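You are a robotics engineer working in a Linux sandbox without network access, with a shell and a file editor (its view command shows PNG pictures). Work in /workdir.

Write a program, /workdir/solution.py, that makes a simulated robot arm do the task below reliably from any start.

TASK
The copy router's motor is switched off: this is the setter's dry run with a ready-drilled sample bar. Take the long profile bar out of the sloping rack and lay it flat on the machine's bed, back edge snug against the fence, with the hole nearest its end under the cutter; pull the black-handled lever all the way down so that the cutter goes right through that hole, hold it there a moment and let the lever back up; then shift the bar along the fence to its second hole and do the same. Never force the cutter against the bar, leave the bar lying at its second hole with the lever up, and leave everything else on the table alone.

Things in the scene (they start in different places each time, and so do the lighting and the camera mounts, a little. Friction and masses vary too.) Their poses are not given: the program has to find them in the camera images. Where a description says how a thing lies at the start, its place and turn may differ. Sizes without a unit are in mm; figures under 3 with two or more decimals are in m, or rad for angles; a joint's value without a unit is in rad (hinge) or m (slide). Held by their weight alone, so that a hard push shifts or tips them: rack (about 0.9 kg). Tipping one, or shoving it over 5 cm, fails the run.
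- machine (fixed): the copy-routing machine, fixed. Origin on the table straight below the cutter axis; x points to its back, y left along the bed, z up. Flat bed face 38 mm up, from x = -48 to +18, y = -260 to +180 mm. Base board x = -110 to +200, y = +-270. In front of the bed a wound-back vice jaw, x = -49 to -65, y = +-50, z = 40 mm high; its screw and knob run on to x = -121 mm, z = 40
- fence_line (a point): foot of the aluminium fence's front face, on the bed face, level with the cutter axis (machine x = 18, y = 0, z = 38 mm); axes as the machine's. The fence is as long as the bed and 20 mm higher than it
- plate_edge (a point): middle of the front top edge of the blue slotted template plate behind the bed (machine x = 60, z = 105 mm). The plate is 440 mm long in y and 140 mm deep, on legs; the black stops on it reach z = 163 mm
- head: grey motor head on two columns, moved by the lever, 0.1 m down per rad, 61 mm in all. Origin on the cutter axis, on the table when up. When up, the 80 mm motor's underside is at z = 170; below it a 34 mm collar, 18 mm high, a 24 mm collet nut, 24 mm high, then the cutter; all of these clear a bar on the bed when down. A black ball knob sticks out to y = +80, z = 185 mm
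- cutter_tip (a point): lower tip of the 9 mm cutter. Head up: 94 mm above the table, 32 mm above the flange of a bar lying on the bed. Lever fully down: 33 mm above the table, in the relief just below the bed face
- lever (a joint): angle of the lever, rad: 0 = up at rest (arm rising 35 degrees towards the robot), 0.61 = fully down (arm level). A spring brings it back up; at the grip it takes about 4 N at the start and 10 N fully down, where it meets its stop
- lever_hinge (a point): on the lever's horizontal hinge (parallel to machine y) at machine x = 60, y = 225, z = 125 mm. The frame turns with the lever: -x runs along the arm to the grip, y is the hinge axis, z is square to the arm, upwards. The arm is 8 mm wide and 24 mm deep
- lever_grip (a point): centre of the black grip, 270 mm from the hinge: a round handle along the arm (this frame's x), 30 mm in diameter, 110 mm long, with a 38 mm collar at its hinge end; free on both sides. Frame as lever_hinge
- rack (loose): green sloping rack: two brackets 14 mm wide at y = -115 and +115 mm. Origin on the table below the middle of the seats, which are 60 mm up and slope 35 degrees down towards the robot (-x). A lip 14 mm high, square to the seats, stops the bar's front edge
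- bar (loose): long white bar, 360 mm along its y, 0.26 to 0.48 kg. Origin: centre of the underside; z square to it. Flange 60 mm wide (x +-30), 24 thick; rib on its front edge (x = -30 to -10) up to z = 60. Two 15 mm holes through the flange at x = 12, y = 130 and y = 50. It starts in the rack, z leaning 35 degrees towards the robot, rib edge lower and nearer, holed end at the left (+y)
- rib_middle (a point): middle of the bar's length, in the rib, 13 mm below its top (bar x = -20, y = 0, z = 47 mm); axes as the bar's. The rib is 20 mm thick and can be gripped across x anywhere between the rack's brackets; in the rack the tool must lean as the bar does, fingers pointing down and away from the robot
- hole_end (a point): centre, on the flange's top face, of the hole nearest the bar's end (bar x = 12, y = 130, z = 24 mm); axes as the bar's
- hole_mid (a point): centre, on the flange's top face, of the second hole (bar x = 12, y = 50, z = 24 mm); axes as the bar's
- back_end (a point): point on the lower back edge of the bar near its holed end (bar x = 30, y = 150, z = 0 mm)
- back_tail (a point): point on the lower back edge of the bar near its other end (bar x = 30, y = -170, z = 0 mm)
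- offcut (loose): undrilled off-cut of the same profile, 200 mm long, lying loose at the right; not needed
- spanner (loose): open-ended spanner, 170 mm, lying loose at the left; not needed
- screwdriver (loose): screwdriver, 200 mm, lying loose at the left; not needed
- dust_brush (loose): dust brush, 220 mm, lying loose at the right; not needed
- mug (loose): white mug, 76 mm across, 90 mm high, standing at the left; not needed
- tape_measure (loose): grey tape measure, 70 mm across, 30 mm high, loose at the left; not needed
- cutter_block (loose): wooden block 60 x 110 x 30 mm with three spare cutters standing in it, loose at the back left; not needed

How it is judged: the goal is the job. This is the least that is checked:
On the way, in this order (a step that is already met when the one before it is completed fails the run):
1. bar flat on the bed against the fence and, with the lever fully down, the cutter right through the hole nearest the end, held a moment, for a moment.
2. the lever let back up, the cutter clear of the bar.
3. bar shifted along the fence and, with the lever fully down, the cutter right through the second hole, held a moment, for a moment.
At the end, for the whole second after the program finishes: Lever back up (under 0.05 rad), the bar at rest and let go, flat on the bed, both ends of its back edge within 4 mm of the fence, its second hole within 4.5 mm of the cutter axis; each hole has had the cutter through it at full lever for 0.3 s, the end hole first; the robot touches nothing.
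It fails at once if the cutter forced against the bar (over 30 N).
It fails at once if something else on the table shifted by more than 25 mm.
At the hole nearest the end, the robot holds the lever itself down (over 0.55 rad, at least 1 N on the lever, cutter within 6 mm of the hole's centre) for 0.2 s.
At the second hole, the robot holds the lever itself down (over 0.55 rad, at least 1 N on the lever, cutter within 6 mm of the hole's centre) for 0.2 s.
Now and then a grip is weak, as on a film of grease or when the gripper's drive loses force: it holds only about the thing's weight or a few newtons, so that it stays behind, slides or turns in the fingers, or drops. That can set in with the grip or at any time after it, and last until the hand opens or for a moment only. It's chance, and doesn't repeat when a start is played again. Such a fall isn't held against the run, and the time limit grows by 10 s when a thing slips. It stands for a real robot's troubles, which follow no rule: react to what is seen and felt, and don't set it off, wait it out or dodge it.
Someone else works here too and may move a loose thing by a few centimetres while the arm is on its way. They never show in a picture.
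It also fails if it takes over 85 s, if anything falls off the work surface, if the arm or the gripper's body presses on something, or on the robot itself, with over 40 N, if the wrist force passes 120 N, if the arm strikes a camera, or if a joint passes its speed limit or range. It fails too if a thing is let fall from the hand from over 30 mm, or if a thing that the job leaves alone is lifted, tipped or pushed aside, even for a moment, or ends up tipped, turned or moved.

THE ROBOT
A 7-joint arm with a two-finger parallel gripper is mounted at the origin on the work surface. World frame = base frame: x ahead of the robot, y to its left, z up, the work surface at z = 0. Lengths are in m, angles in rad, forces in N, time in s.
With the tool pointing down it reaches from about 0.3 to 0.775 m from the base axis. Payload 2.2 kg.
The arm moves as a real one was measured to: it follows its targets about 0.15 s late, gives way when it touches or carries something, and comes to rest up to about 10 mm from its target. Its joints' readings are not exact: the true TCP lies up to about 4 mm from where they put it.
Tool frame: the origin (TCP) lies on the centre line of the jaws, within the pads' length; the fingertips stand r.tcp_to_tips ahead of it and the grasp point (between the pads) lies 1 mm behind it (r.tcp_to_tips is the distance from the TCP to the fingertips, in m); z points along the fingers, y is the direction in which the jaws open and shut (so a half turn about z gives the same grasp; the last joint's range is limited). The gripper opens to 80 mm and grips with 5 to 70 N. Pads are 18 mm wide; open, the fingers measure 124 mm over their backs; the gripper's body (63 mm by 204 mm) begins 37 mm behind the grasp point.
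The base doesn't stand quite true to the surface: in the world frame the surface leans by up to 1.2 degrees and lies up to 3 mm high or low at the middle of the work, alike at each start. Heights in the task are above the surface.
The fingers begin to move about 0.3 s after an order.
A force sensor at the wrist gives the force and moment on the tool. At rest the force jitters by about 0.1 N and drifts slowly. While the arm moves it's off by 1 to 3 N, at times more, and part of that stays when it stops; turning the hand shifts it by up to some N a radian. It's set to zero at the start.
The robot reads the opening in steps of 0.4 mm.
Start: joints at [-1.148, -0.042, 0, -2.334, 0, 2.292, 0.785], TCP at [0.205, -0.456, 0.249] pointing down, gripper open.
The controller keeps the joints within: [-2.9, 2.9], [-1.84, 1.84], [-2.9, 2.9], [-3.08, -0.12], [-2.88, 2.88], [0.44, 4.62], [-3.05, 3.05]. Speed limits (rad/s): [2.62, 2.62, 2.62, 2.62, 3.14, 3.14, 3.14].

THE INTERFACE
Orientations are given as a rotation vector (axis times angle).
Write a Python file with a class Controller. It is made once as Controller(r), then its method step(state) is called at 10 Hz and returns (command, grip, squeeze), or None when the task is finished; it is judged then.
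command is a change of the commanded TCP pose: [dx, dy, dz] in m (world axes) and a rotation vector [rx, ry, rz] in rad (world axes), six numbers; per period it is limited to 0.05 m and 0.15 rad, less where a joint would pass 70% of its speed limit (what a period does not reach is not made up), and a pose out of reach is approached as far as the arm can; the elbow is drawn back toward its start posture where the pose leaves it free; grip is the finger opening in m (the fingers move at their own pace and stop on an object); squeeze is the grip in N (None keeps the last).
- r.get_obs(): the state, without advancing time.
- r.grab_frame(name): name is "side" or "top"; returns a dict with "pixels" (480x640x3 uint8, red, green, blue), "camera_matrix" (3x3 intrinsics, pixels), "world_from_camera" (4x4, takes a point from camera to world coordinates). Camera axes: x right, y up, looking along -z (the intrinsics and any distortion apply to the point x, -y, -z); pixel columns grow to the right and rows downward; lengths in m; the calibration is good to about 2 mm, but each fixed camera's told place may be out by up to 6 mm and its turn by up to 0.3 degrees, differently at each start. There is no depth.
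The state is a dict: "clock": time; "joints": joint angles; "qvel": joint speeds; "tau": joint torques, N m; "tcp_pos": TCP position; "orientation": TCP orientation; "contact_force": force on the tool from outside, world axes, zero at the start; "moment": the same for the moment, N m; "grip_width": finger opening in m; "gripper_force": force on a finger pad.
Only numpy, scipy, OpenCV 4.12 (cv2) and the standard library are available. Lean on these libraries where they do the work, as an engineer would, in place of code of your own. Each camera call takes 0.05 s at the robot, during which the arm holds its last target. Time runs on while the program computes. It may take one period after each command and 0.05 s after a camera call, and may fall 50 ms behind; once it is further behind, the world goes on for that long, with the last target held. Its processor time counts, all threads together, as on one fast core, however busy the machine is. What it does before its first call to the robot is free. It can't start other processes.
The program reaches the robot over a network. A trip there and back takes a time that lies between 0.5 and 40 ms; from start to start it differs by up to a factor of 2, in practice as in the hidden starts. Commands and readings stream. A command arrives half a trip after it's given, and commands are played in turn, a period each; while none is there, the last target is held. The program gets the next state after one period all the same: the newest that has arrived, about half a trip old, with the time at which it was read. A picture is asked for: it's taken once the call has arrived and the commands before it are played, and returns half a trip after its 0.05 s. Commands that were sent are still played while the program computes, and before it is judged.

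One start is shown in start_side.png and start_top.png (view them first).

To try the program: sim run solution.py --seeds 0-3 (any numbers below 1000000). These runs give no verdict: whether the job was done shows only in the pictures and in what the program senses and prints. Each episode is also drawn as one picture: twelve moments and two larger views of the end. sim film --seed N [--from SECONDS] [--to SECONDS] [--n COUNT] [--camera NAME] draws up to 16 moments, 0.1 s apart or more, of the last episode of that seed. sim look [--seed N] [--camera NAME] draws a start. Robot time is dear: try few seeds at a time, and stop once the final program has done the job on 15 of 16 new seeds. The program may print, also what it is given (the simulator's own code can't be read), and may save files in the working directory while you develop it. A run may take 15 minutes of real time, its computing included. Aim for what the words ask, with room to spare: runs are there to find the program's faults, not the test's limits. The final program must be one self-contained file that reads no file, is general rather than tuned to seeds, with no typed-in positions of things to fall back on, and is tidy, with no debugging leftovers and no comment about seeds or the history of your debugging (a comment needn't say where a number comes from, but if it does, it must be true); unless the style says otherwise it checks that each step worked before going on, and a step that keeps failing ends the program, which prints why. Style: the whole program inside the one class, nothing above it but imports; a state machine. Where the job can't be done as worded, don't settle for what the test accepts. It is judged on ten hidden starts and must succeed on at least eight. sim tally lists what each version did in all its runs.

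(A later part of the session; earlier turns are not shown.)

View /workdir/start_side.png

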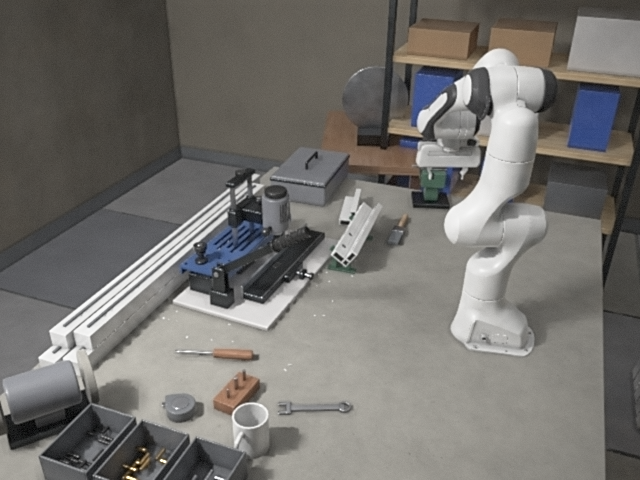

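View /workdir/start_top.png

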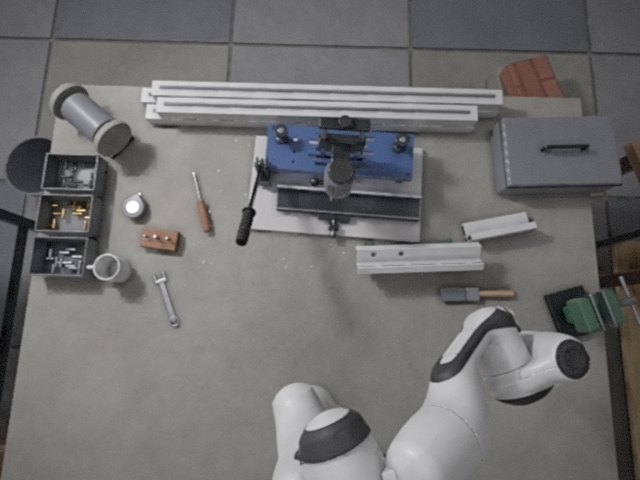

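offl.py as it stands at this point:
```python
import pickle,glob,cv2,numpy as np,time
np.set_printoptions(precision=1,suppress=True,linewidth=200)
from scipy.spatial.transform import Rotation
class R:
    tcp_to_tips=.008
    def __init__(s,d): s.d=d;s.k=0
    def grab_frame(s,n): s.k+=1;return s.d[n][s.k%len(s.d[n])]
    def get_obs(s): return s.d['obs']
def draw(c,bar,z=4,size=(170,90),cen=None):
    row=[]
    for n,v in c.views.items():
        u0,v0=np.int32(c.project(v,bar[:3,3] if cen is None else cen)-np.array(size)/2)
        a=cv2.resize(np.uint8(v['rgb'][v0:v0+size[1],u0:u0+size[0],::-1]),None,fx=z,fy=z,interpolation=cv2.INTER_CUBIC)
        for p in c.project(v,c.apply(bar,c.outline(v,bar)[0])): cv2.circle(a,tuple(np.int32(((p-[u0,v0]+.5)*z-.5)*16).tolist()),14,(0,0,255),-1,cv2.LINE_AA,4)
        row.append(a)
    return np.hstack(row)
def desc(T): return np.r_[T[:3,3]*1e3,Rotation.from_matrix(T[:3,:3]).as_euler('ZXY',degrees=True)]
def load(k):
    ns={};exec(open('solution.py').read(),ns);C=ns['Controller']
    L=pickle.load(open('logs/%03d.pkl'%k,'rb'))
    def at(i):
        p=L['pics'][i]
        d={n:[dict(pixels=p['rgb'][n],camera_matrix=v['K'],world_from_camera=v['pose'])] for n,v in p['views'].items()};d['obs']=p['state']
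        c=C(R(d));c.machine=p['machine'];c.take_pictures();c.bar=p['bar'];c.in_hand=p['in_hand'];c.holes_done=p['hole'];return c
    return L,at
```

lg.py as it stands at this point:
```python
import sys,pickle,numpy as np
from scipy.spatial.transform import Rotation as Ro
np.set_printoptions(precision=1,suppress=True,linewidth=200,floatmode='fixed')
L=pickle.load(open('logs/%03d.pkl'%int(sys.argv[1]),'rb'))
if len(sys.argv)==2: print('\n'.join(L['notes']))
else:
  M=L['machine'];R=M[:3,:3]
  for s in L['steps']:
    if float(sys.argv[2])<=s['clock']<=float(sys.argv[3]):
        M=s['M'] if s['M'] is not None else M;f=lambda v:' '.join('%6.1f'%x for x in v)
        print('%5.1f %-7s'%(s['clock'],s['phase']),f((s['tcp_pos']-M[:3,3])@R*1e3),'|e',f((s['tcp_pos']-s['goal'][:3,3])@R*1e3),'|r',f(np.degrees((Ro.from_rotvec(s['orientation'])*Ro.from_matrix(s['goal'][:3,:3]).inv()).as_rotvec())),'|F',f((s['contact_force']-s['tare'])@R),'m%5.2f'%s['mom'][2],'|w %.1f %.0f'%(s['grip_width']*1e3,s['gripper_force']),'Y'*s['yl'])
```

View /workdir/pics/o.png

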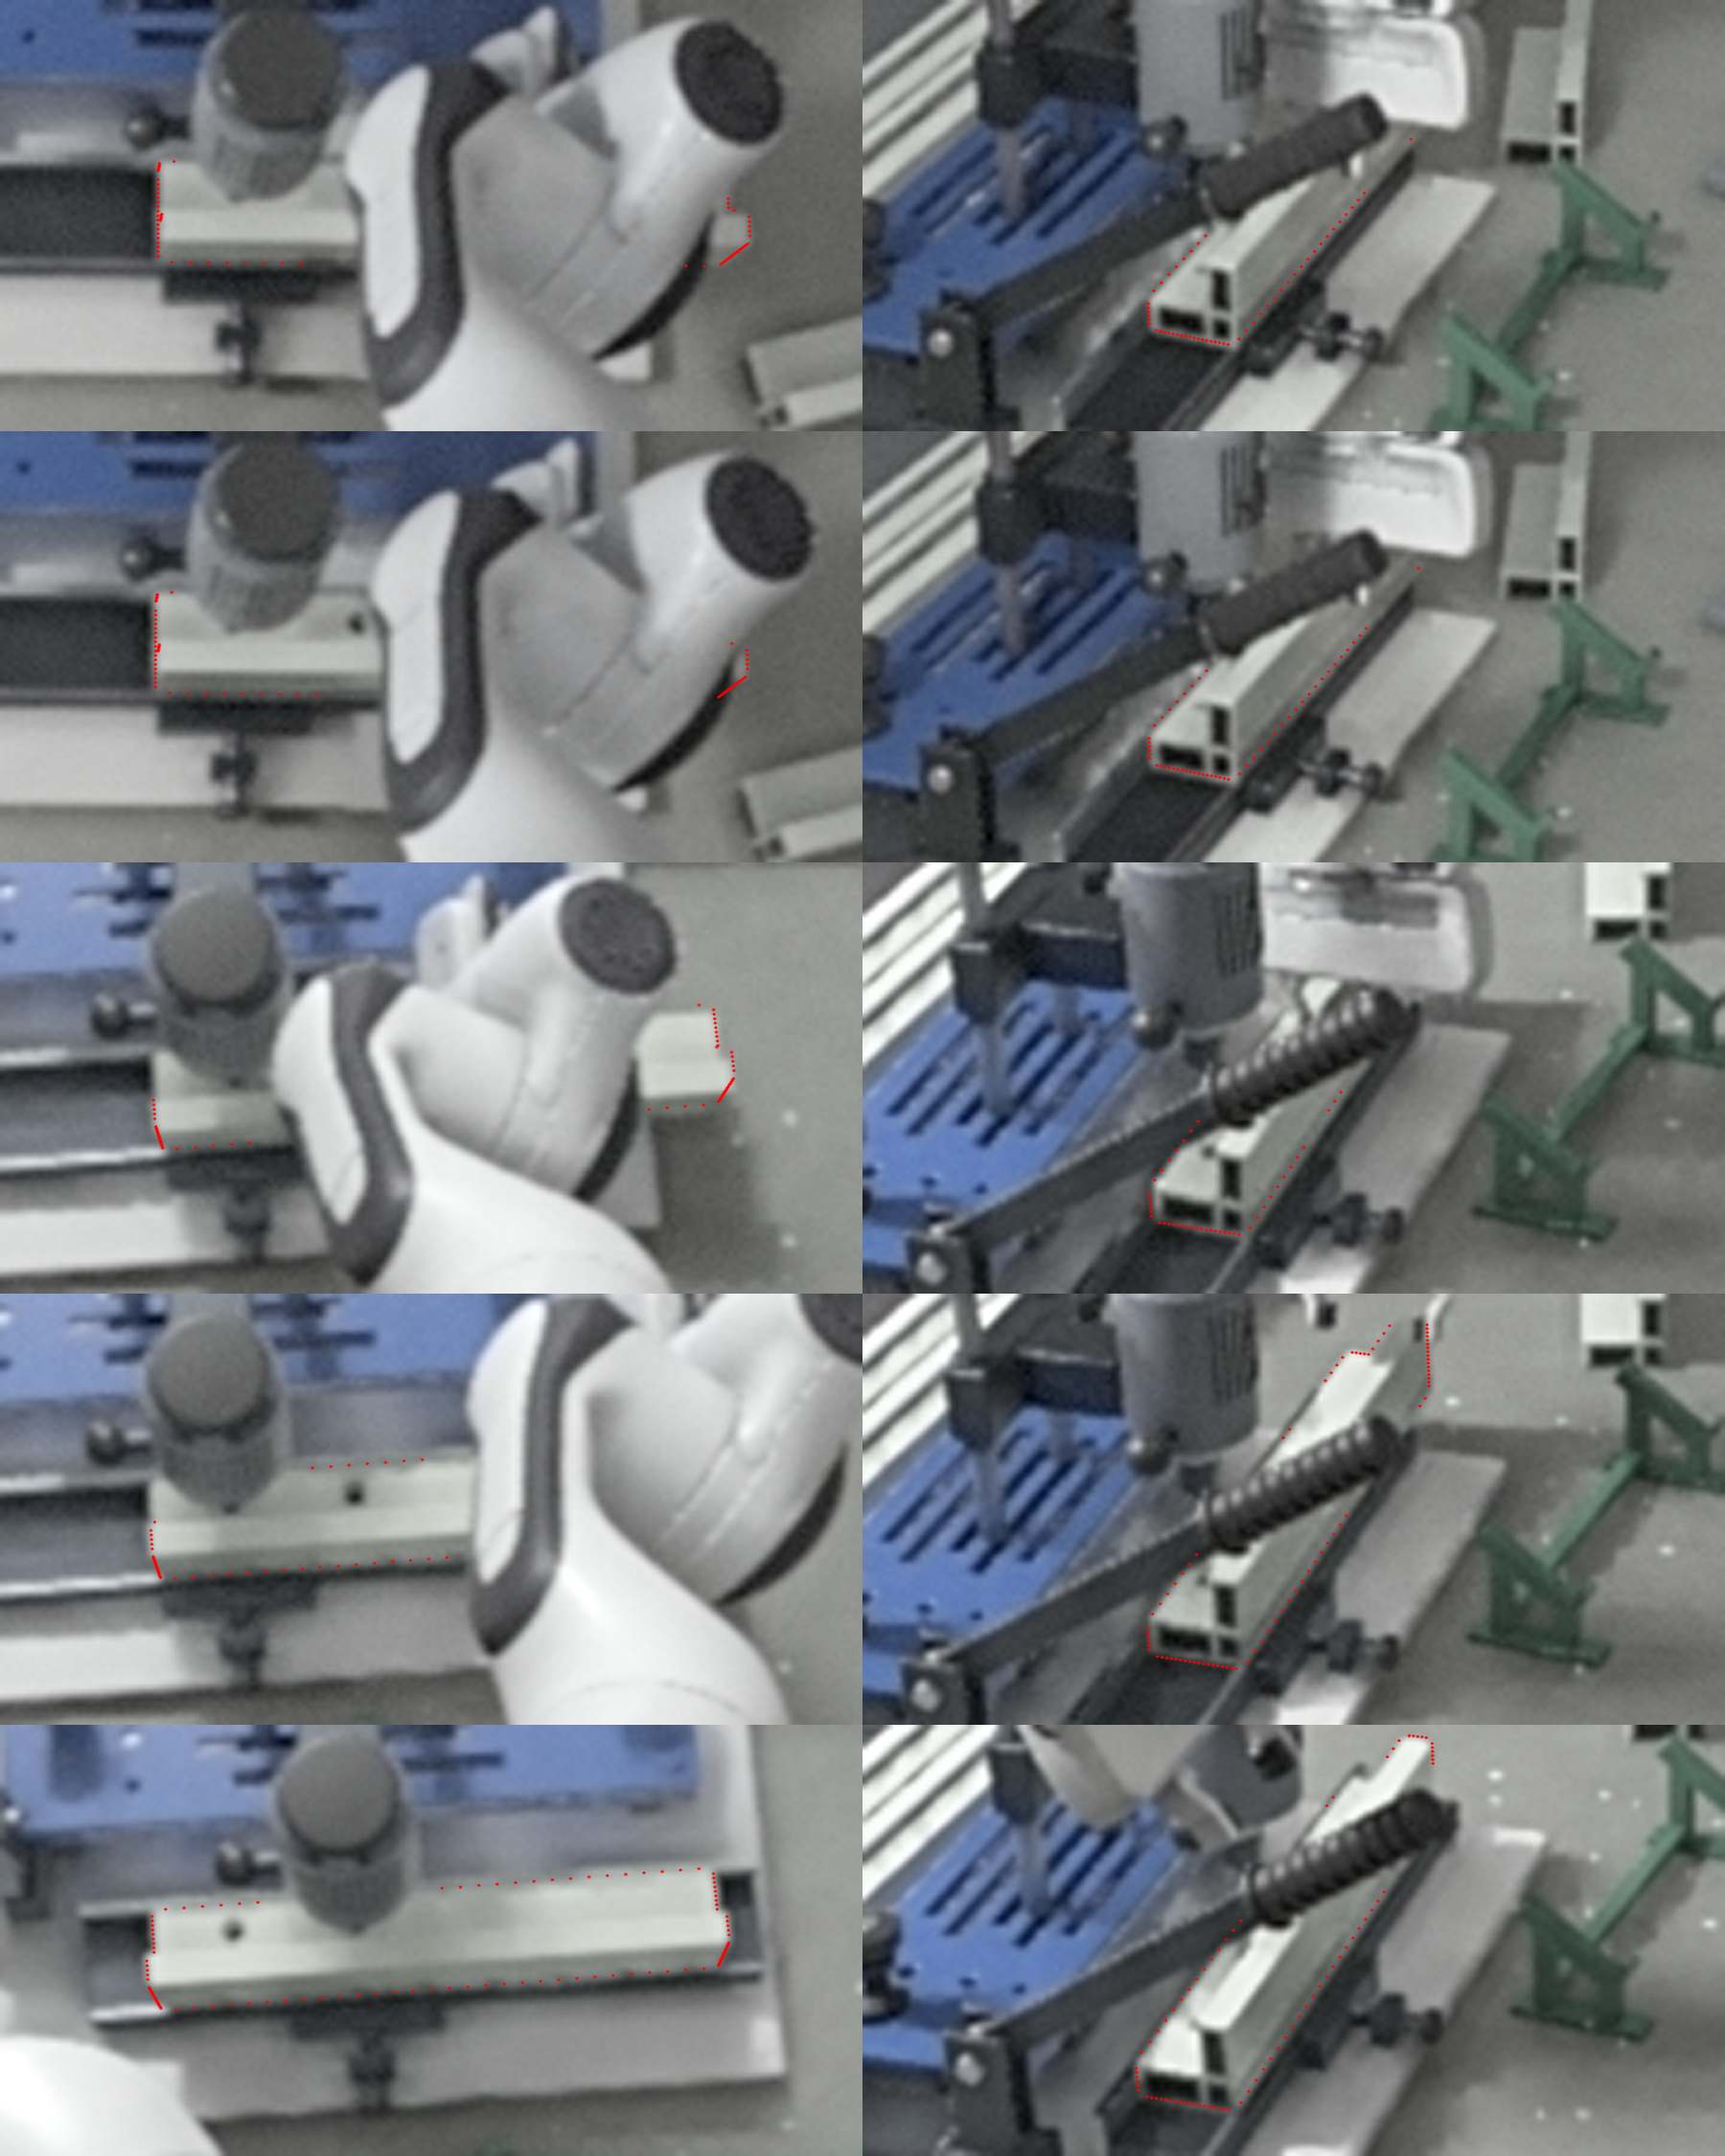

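```bash
cd /workdir; cat > t8.py <<'E'
from offl import *
import sys
np.set_printoptions(precision=1)
def est(c,y):
    v=c.views['top']
    out=[]
    for it in range(1):
        bar=c.machine@c.pose((-.012,y,.038));P,A,B=c.outline(v,bar);px,n=c.edge_pixels(v,bar,P,A,B);s,f=c.snap(v,px,n,1.5)
        dy=(c.project(v,c.apply(bar,P+[0,.001,0]))-px);e=((s-px)*n).sum(1)/(dy*n).sum(1)
        for k in (1,-1):
            for z in (.024,.06):
                m=f&(P[:,1]*k>.18)&(abs(A[:,0])>.5)&(abs(P[:,2]-z)<.001);out.append(np.median(e[m]) if m.sum()>2 else np.nan)
        for h in c.HOLES_Y:
            if not c.in_sight(v,bar,np.array([[.012,h+.01,.0245],[.012,h-.01,.0245]])).all(): out+=[np.nan]*2;continue
            g=np.mgrid[-10:10.1:1,-11:11.1:1].reshape(2,-1).T/1e3;g=g[np.hypot(*g.T)<.0115]
            val=c.sample(v['linear'],c.project(v,c.apply(bar,np.c_[g+[.012,h],0*g[:,0]+.024])))
            w=np.clip(np.percentile(val,75)*.85-val,0,None);out+=list((w@g/w.sum())[::-1]*1e3)
    return np.array(out)+np.array([1,1,1,1,1,0,1,0])*y*1e3
for k in eval(sys.argv[1]):
    L,at=load(k)
    for i,p in enumerate(L['pics']):
        if i>1:
            c=at(i);b=c.on_machine(L['pics'][i+1]['bar'] if i+1<len(L['pics']) else c.bar)
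            if abs(b[2,3]-.038)<.006: print(k,i,'%-8s'%p['phase'],'%.1f'%(b[1,3]*1e3),est(c,b[1,3]),'cam y %.0f'%(c.on_machine(c.views['top']['pose'])[1,3]*1e3))
E
python3 t8.py 1,2,3;  python3 lg.py 1 20.6 31 | cut -c1-125
```

```text
1 2 align    -129.0 [   nan    nan -130.1 -129.     nan    nan    nan    nan] cam y 57
1 3 align    -128.2 [   nan    nan -129.  -126.7    nan    nan    nan    nan] cam y 57
1 4 align    -129.5 [   nan    nan -130.4 -129.2    nan    nan    nan    nan] cam y 57
1 5 inspect  -129.8 [   nan    nan -130.1 -129.2    nan    nan -130.    -2. ] cam y 57
1 6 approach -130.2 [   nan    nan    nan    nan    nan    nan -129.8   -1.6] cam y 57
1 7 align    -49.7 [-50.6 -49.7   nan   nan -48.5  -2.9   nan   nan] cam y 57
1 8 inspect  -48.8 [-49.1 -49.7 -49.4 -48.2 -48.8  -3.1   nan   nan] cam y 57
1 9 inspect  -48.8 [-48.8 -49.7 -49.4 -48.2 -48.8  -3.    nan   nan] cam y 57
2 2 align    -126.6 [-126.  -127.2 -126.9 -125.7    nan    nan    nan    nan] cam y -35
2 3 align    -130.0 [   nan -130.3 -130.  -128.5    nan    nan    nan    nan] cam y -35
2 4 inspect  -129.6 [   nan -130.2 -129.6 -129.     nan    nan -129.7   -2.6] cam y -35
2 5 approach -131.4 [   nan -130.2    nan    nan    nan    nan -129.5   -2.4] cam y -35
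2 6 align    -49.4 [-49.1 -49.7   nan   nan -49.5  -0.5   nan   nan] cam y -35
2 7 inspect  -48.4 [-49.1 -49.3 -49.4 -48.1 -49.   -1.1   nan   nan] cam y -35
2 8 inspect  -48.4 [-49.1 -49.3 -49.4 -48.1 -49.   -1.2   nan   nan] cam y -35
3 2 align    -131.7 [   nan    nan -131.2 -129.9    nan    nan    nan    nan] cam y 122
3 3 align    -128.5 [  nan   nan -128. -127.   nan   nan   nan   nan] cam y 122
3 4 align    -128.5 [   nan    nan -127.7 -127.     nan    nan    nan    nan] cam y 122
3 5 align    -128.5 [   nan    nan -128.2 -127.     nan    nan    nan    nan] cam y 122
3 6 inspect  -128.2 [   nan    nan -128.2 -127.1    nan    nan -126.9   -1.8] cam y 122
3 7 approach -129.3 [nan nan nan nan nan nan nan nan] cam y 122
3 8 align    -130.0 [   nan    nan    nan -129.9    nan    nan    nan    nan] cam y 122
3 9 inspect  -128.3 [   nan    nan -128.3 -127.1    nan    nan -127.    -1.6] cam y 122
3 10 approach -129.3 [nan nan nan nan nan nan nan nan] cam y 122
3 11 align    -130.0 [  nan   nan   nan -130.   nan   nan   nan   nan] cam y 122
3 12 inspect  -128.5 [   nan    nan -128.5 -127.4    nan    nan -127.    -1.9] cam y 122
3 13 approach -125.2 [   nan    nan    nan    nan    nan    nan -126.7   -1.7] cam y 122
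3 14 align    -48.6 [-48.6 -48.9   nan   nan -48.6  -2.8   nan   nan] cam y 122
3 15 align    -48.7 [-48.4 -48.7   nan   nan -48.5  -2.7   nan   nan] cam y 122
3 16 align    -48.6 [-48.6 -48.9   nan   nan -48.6  -2.7   nan   nan] cam y 122
3 17 align    -49.2 [-50.7 -49.2   nan   nan -48.8  -2.8   nan   nan] cam y 122
3 18 inspect  -49.2 [-51.  -48.9 -51.3 -50.  -49.1  -3.3   nan   nan] cam y 122
 20.9 pull    -125.7  259.8  332.2 |e    1.0   10.2    3.1 |r   -0.0   -0.0    0.2 |F   -0.4   -0.7    0.0 m-0.09 |w 60.1 0 
 21.0 pull    -125.1  258.2  331.9 |e    3.3   20.5    5.4 |r   -0.0    0.1    0.2 |F    0.1   -0.3    0.4 m-0.06 |w 60.1 0 
 21.1 pull    -123.6  253.6  331.0 |e    7.5   25.2    8.5 |r   -0.1    0.2    0.2 |F   -0.6    0.8    0.8 m 0.07 |w 60.1 0 
 21.2 pull    -121.5  245.5  328.1 |e   13.1   20.5   10.3 |r   -0.1    0.5    0.2 |F   -0.3    0.1    1.0 m-0.00 |w 60.1 0 
 21.3 pull    -121.2  235.8  322.8 |e   17.9   11.0   10.8 |r   -0.2    1.1    0.3 |F   -0.6    0.1   -0.6 m 0.05 |w 60.1 0 
 21.4 pull    -124.2  228.4  318.2 |e   20.2    3.8   13.8 |r   -0.4    1.8    0.4 |F   -0.4   -0.6    0.1 m-0.02 |w 60.1 0 
 21.5 pull    -130.1  225.4  314.7 |e   20.6    0.9   19.4 |r   -0.6    2.5    0.8 |F   -0.8   -1.2    0.1 m-0.11 |w 60.1 0 
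 21.6 pull    -136.0  225.2  309.5 |e   21.3    0.5   23.9 |r   -0.8    2.6    1.0 |F   -0.7   -1.2    0.1 m-0.13 |w 60.1 0 
 21.7 pull    -142.4  225.5  301.5 |e   19.1    0.6   22.1 |r   -1.0    2.6    1.2 |F   -1.4   -0.3    1.2 m-0.03 |w 60.1 0 
 21.8 pull    -149.1  225.3  291.5 |e   13.9    0.3   14.3 |r   -1.3    2.6    1.4 |F   -0.6   -1.1    0.4 m-0.14 |w 60.1 0 
 21.9 pull    -155.0  224.7  282.3 |e    8.0   -0.3    5.1 |r   -1.5    2.6    1.5 |F   -0.0   -1.5   -0.1 m-0.20 |w 60.1 0 
 22.0 pull    -158.7  223.7  277.3 |e    4.3   -1.3    0.1 |r   -1.7    2.4    1.6 |F   -1.1   -1.2   -0.3 m-0.13 |w 60.1 0 
 22.1 pull    -159.9  223.0  276.5 |e    3.1   -2.0   -0.8 |r   -1.6    2.0    1.5 |F    0.1   -0.8    0.3 m-0.09 |w 60.1 0 
 22.2 pull    -160.3  222.9  277.7 |e    2.7   -2.1    0.5 |r   -1.3    1.3    1.2 |F   -0.5   -0.7    0.6 m-0.08 |w 60.1 0 
 22.3 pull    -161.1  223.0  279.0 |e    1.9   -2.0    1.8 |r   -0.9    0.7    0.8 |F   -0.4   -0.8    0.1 m-0.09 |w 53.7 0 Y
 22.4 pull    -162.3  223.3  279.5 |e    0.8   -1.7    2.3 |r   -0.5    0.2    0.5 |F    0.2   -0.7    0.3 m-0.08 |w 44.2 0 Y
 22.5 pull    -163.2  224.3  279.2 |e   -0.2   -0.7    2.0 |r   -0.2   -0.2    0.2 |F   -0.1    3.6   -0.1 m-0.11 |w 34.4 2 Y
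 22.6 pull    -163.3  226.5  279.1 |e   -0.2    1.5    1.9 |r    0.1   -0.4    0.0 |F    0.5    2.8    0.3 m-0.05 |w 29.5 60 
 22.7 pull    -163.3  226.6  279.1 |e    1.8   -0.0    2.7 |r    0.0    0.7    0.0 |F    0.9    1.5    2.2 m 0.00 |w 29.5 60 
 22.8 pull    -163.3  226.6  279.1 |e    5.4    0.0    8.1 |r    0.1    2.0    0.0 |F    0.6    0.5    3.3 m-0.09 |w 29.5 60 
 22.9 pull    -163.9  226.7  278.2 |e    9.9    0.1   15.6 |r    0.1    3.9    0.0 |F    0.1   -0.1    4.5 m-0.08 |w 29.5 60 
 23.0 pull    -166.0  226.7  275.1 |e   14.1    0.1   23.8 |r    0.2    6.1    0.1 |F   -0.9   -1.9    4.8 m-0.13 |w 29.5 60 
 23.1 pull    -169.9  226.8  269.1 |e   16.2    0.2   30.0 |r    0.4    7.9    0.0 |F   -0.8   -2.4    5.6 m 0.06 |w 29.5 60 
 23.2 pull    -175.3  226.8  260.1 |e   15.8    0.2   32.5 |r    0.5    8.7   -0.0 |F    0.7   -4.7    7.3 m 0.09 |w 29.5 60 
 23.3 pull    -181.5  226.7  248.8 |e   12.6    0.1   28.8 |r    0.7    7.9   -0.1 |F    2.2   -4.4    6.3 m 0.21 |w 29.5 60 
 23.4 pull    -187.4  226.6  236.7 |e    8.5    0.0   21.7 |r    0.6    6.2   -0.1 |F    3.0   -1.6    6.7 m 0.30 |w 29.5 60 
 23.5 pull    -191.8  226.5  226.5 |e    5.3   -0.1   14.8 |r    0.6    4.2   -0.0 |F    3.8   -0.3    5.1 m 0.14 |w 29.5 60 
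 23.6 pull    -194.5  226.4  219.6 |e    3.3   -0.2   10.0 |r    0.7    2.7    0.0 |F    4.9    0.8    4.7 m 0.03 |w 29.5 60 
 23.7 pull    -196.0  226.4  215.4 |e    2.2   -0.2    7.1 |r    0.8    1.7    0.0 |F    4.2    2.0    4.4 m-0.01 |w 29.5 60 
 23.8 pull    -197.0  226.4  212.6 |e    1.6   -0.2    5.3 |r    0.9    1.2    0.0 |F    3.8    2.5    5.1 m-0.02 |w 29.5 60 
 23.9 pull    -197.7  226.4  210.4 |e    1.2   -0.2    4.2 |r    0.9    1.0    0.0 |F    3.2    1.7    5.0 m-0.03 |w 29.5 60 
 24.0 pull    -198.2  226.4  208.7 |e    1.0   -0.2    3.6 |r    0.8    1.0    0.0 |F    1.7    0.8    4.9 m-0.01 |w 29.5 60 
 24.1 pull    -198.7  226.4  207.4 |e    0.8   -0.2    3.2 |r    0.8    1.0   -0.0 |F    1.9    0.8    5.0 m 0.07 |w 29.5 60 
 24.2 pull    -199.1  226.4  206.1 |e    0.7   -0.2    3.0 |r    0.7    1.0   -0.0 |F    2.2    1.0    5.6 m 0.15 |w 29.5 60 
 24.3 pull    -199.4  226.4  205.0 |e    0.7   -0.2    2.9 |r    0.7    1.0   -0.1 |F    1.9    0.5    5.5 m 0.17 |w 29.5 60 
 24.4 pull    -199.8  226.4  203.9 |e    0.7   -0.2    2.9 |r    0.7    1.0   -0.1 |F    1.6    0.1    5.8 m 0.17 |w 29.5 60 
 24.5 pull    -200.1  226.4  202.8 |e    0.6   -0.2    2.8 |r    0.7    1.0   -0.1 |F    1.8   -0.3    6.3 m 0.17 |w 29.5 60 
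 24.6 pull    -200.4  226.4  201.7 |e    0.6   -0.2    2.7 |r    0.7    1.0   -0.1 |F    1.8   -0.1    6.1 m 0.21 |w 29.5 60 
 24.7 pull    -200.7  226.4  200.6 |e    0.6   -0.2    2.7 |r    0.7    1.0   -0.1 |F    1.6   -0.3    5.9 m 0.21 |w 29.5 60 
 24.8 pull    -201.0  226.4  199.5 |e    0.6   -0.2    2.7 |r    0.7    1.0   -0.1 |F    1.6    0.3    5.8 m 0.25 |w 29.5 60 
 24.9 pull    -201.3  226.3  198.5 |e    0.6   -0.2    2.7 |r    0.7    1.0   -0.1 |F    1.5    0.1    6.1 m 0.26 |w 29.5 60 
 25.0 pull    -201.6  226.3  197.5 |e    0.5   -0.2    2.7 |r    0.7    1.0   -0.1 |F    1.6    0.8    5.9 m 0.30 |w 29.5 60 
 25.1 pull    -201.9  226.3  196.4 |e    0.5   -0.2    2.7 |r    0.7    1.0   -0.1 |F    1.0    0.0    6.0 m 0.25 |w 29.5 60 
 25.2 pull    -202.2  226.3  195.3 |e    0.5   -0.3    2.7 |r    0.7    1.0   -0.1 |F    2.0    0.0    6.1 m 0.27 |w 29.5 60 
 25.3 pull    -202.5  226.3  194.3 |e    1.3   -0.3    5.8 |r    0.7    1.7   -0.1 |F    1.9   -0.1    6.0 m 0.26 |w 29.5 60 
 25.4 pull    -202.8  226.3  193.2 |e    2.6   -0.3   12.2 |r    0.8    3.0   -0.1 |F    0.9   -0.0    6.5 m 0.27 |w 29.5 60 
 25.5 pull    -203.4  226.3  190.8 |e    4.1   -0.3   20.4 |r    0.8    4.9   -0.1 |F    0.3   -0.4    7.3 m 0.25 |w 29.5 60 
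 25.6 pull    -204.8  226.3  185.3 |e    4.6   -0.3   28.3 |r    0.9    6.7   -0.0 |F    0.4   -0.9    9.3 m 0.24 |w 29.5 60 
 25.7 pull    -206.7  226.2  176.1 |e    3.7   -0.4   30.0 |r    0.9    7.3   -0.0 |F    0.6   -0.9    9.8 m 0.22 |w 29.5 60 
 25.8 pull    -208.8  226.1  164.4 |e    2.1   -0.5   25.2 |r    0.8    6.3    0.0 |F    2.9   -0.7    8.6 m 0.16 |w 29.5 60 
 25.9 pull    -210.2  226.0  153.7 |e    0.9   -0.6   19.1 |r    0.8    4.4    0.0 |F    4.8    1.2    6.4 m 0.11 |w 29.5 60 
 26.0 pull    -210.9  225.9  146.5 |e    0.3   -0.7   14.9 |r    0.9    2.7    0.1 |F    4.7    1.2    6.5 m 0.04 |w 29.5 60 
 26.1 pull    -211.2  225.9  141.7 |e    0.0   -0.7   12.1 |r    0.8    1.6    0.1 |F    3.6    2.2    7.5 m 0.03 |w 29.5 60 
 26.2 pull    -211.4  225.9  138.2 |e   -0.1   -0.7   10.4 |r    0.8    1.2    0.1 |F    3.0    1.6    6.2 m 0.02 |w 29.5 60 
 26.3 pull    -211.5  225.9  135.3 |e   -0.2   -0.7    9.5 |r    0.8    1.2    0.1 |F    1.0    1.3    7.0 m 0.01 |w 29.5 60 
 26.4 pull    -211.6  225.9  132.7 |e   -0.3   -0.7    8.7 |r    0.7    1.2    0.1 |F    1.1    1.2    7.1 m 0.02 |w 29.5 60 
 26.5 pull    -211.7  225.8  129.9 |e   -0.4   -0.7    7.8 |r    0.7    1.3    0.1 |F    0.7    0.7    8.3 m 0.02 |w 29.5 60 
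 26.6 pull    -211.7  225.8  127.0 |e   -0.5   -0.8    6.8 |r    0.7    1.3    0.1 |F    0.2   -0.2    8.1 m 0.01 |w 29.5 60 
 26.7 pull    -211.8  225.8  124.2 |e   -0.6   -0.8    5.9 |r    0.6    1.3    0.1 |F    0.4    0.4    9.0 m 0.02 |w 29.5 60 
 26.8 pull    -211.8  225.8  122.2 |e   -0.6   -0.8    3.9 |r    0.6    0.9    0.1 |F   -5.9   -2.9   20.4 m-0.01 |w 29.5 60 
 26.9 pull    -211.8  225.8  122.1 |e   -0.6   -0.8    3.8 |r    0.5    0.6    0.1 |F   -6.2   -3.1   21.2 m-0.00 |w 29.5 60 
 27.0 pull    -211.8  225.7  122.2 |e   -0.6   -0.8    3.9 |r    0.5    0.4    0.1 |F   -4.2   -2.1   18.7 m 0.01 |w 29.5 60 
 27.1 pull    -211.8  225.8  122.3 |e   -0.6   -0.8    4.0 |r    0.5    0.3    0.1 |F   -2.7   -0.8   16.9 m-0.01 |w 29.5 60 
 27.2 pull    -211.8  225.7  122.3 |e   -0.6   -0.8    4.0 |r    0.6    0.2    0.1 |F   -1.5   -0.8   16.5 m-0.01 |w 29.5 60 
 27.3 pull    -211.8  225.7  122.3 |e   -0.6   -0.9    4.0 |r    0.6    0.1    0.1 |F   -1.2   -0.3   16.0 m-0.01 |w 29.5 60 
 27.4 pull    -211.8  225.7  122.3 |e   -0.6   -0.8    4.0 |r    0.6    0.1    0.1 |F   -1.1    0.1   16.2 m-0.02 |w 29.5 60 
 27.5 pull    -211.9  225.7  122.3 |e   -0.6   -0.8    4.0 |r    0.6    0.0    0.1 |F   -0.6   -0.3   16.0 m-0.02 |w 29.5 60 
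 27.6 pull    -211.9  225.8  122.3 |e   -0.6   -0.8   -2.5 |r    0.5   -1.4    0.1 |F   -0.4   -0.4   15.6 m-0.01 |w 29.5 60 
 27.7 pull    -211.9  225.7  122.3 |e   -0.7   -0.8  -10.1 |r    0.5   -3.0    0.1 |F   -0.1    0.0   15.4 m-0.02 |w 29.5 60 
 27.8 pull    -211.8  225.8  122.5 |e   -1.2   -0.8  -22.5 |r    0.3   -5.7    0.1 |F   -0.7   -0.3   12.7 m-0.01 |w 29.5 60 
 27.9 pull    -211.7  225.8  123.2 |e   -2.7   -0.8  -36.8 |r    0.0   -8.5    0.0 |F    0.3    1.2    6.5 m 0.02 |w 29.5 60 
 28.0 pull    -211.6  225.8  127.9 |e   -4.9   -0.7  -47.1 |r   -0.6  -10.2   -0.2 |F   -1.1   -0.2    6.2 m 0.43 |w 29.5 60 
 28.1 pull    -211.1  225.9  139.9 |e   -7.7   -0.7  -50.0 |r   -0.9  -10.9   -0.2 |F   -2.7   -2.3    5.9 m 0.46 |w 29.5 60 
 28.2 pull    -209.6  226.0  157.1 |e  -10.2   -0.6  -47.3 |r   -0.9  -11.2   -0.1 |F   -1.3   -0.6    4.3 m 0.39 |w 29.5 60 
 28.3 pull    -206.9  226.1  174.8 |e  -12.3   -0.5  -44.0 |r   -0.8  -11.6   -0.1 |F    2.7    2.2    4.1 m 0.34 |w 29.5 60 
 28.4 pull    -203.4  226.2  190.6 |e  -14.5   -0.4  -42.2 |r   -0.7  -12.0   -0.1 |F    5.7    3.3    2.7 m 0.23 |w 29.5 60 
 28.5 pull    -198.9  226.2  206.6 |e  -16.4   -0.4  -39.9 |r   -0.6  -12.6   -0.2 |F    6.5    3.7    0.2 m 0.18 |w 29.5 60 
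 28.6 pull    -193.9  226.3  220.8 |e  -18.5   -0.3  -39.1 |r   -0.6  -13.1   -0.2 |F    5.7    3.7    0.6 m 0.19 |w 29.5 60 
 28.7 pull    -188.9  226.4  233.0 |e  -20.0   -0.2  -37.7 |r   -0.6  -12.5   -0.2 |F    4.4    2.2    0.6 m 0.13 |w 29.5 60 
 28.8 pull    -183.4  226.5  244.8 |e  -18.7   -0.1  -32.2 |r   -0.6  -10.8   -0.2 |F    1.3    2.1    1.9 m 0.16 |w 29.5 60 
 28.9 pull    -177.4  226.5  256.3 |e  -14.1   -0.1  -22.8 |r   -0.5   -8.3   -0.2 |F    1.1    1.8    2.9 m 0.17 |w 29.5 60 
 29.0 pull    -172.3  226.6  265.1 |e   -9.0    0.0  -14.0 |r   -0.4   -5.7   -0.2 |F   -0.8    0.4    4.4 m 0.08 |w 29.5 60 
 29.1 pull    -169.4  226.7  269.7 |e   -6.1    0.1   -9.3 |r   -0.4   -4.0   -0.1 |F   -0.9   -1.8    5.6 m-0.13 |w 29.5 60 
 29.2 pull    -168.2  226.7  271.7 |e   -4.9    0.1   -7.4 |r   -0.4   -3.1   -0.1 |F   -1.9   -1.3    5.9 m-0.11 |w 29.5 60 
 29.3 pull    -167.1  226.7  273.4 |e   -3.8    0.1   -5.7 |r   -0.4   -2.9   -0.0 |F   -0.5   -1.8    4.9 m-0.22 |w 29.5 60 
 29.4 pull    -165.8  226.7  275.4 |e   -2.5    0.1   -3.7 |r   -0.3   -3.0   -0.1 |F    1.1   -1.1    3.6 m-0.18 |w 29.5 60 
 29.5 pull    -164.8  226.7  276.9 |e   -1.5    0.1   -2.2 |r   -0.3   -3.0   -0.1 |F    1.4   -0.5    2.8 m-0.15 |w 29.5 60 
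 29.6 pull    -164.3  226.7  277.7 |e   -1.0    0.1   -1.4 |r   -0.3   -3.0   -0.1 |F    0.7    0.2    2.5 m-0.11 |w 29.5 60 
 29.7 pull    -163.9  226.6  278.1 |e   -0.6    0.1   -1.0 |r   -0.3   -2.9   -0.1 |F    0.6    0.1    2.3 m-0.15 |w 29.5 60 
 29.8 pull    -164.0  226.6  277.9 |e   -0.7   -0.0   -1.2 |r   -0.3   -2.8   -0.1 |F   -0.7   -0.3    0.1 m-0.03 |w 35.5 0 Y
 29.9 pull    -164.1  226.5  276.9 |e   -1.1   -0.0   -1.8 |r   -0.0   -0.0    0.0 |F    0.0    0.0    0.0 m 0.00 |w 45.0 0 
 30.0 pull    -164.2  226.3  276.6 |e   -4.5   -0.1   -7.4 |r   -0.0    0.1   -0.0 |F   -0.1    0.0    0.3 m 0.00 |w 54.8 0 
 30.1 pull    -163.7  226.3  277.6 |e   -9.6   -0.2  -15.3 |r    0.0    0.0   -0.0 |F    0.6    0.2   -0.6 m 0.02 |w 59.3 0 
 30.2 pull    -162.1  226.3  281.4 |e  -14.3   -0.2  -21.9 |r    0.1   -0.1   -0.0 |F   -0.7    0.7    0.2 m 0.08 |w 60.1 0 
 30.3 pull    -158.3  226.3  289.1 |e  -16.1   -0.2  -23.1 |r    0.3   -0.2   -0.0 |F   -0.2    0.1   -0.1 m 0.02 |w 60.1 0 
 30.4 pull    -152.9  226.2  299.7 |e  -14.0   -0.3  -17.8 |r    0.5   -0.5   -0.0 |F   -0.0   -0.3    0.2 m-0.03 |w 60.1 0 
 30.5 pull    -147.1  226.0  310.4 |e   -9.4   -0.5   -8.9 |r    0.7   -0.6   -0.0 |F    0.3   -0.7    0.6 m-0.07 |w 60.1 0 
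 30.6 approach -142.5  225.9  317.9 |e   -3.6    2.5   -3.4 |r    0.9   -0.5    0.6 |F    0.0    0.0    0.0 m 0.00 |w 60.1 0 
 30.7 approach -139.7  226.3  320.7 |e    2.4   11.8   -6.3 |r    1.2   -0.1    2.6 |F   -0.6    0.7    0.8 m 0.06 |w 60.1 0 
 30.8 approach -138.7  225.5  320.6 |e    8.8   26.2  -15.3 |r    1.6    0.7    5.7 |F    0.1    0.9   -0.3 m 0.07 |w 60.1 0 
 30.9 approach -138.4  221.0  321.2 |e   16.4   43.1  -26.0 |r    2.1    1.6    9.5 |F   -0.7    1.5   -0.1 m 0.13 |w 60.1 0 
 31.0 approach -137.3  210.3  325.7 |e   25.3   58.7  -32.7 |r    2.5    2.7   13.0 |F   -1.1    0.9    0.2 m 0.02 |w 60.1 0 
/workdir/t8.py:9: RuntimeWarning: divide by zero encountered in divide
  dy=(c.project(v,c.apply(bar,P+[0,.001,0]))-px);e=((s-px)*n).sum(1)/(dy*n).sum(1)
/workdir/t8.py:9: RuntimeWarning: invalid value encountered in divide
  dy=(c.project(v,c.apply(bar,P+[0,.001,0]))-px);e=((s-px)*n).sum(1)/(dy*n).sum(1)
```

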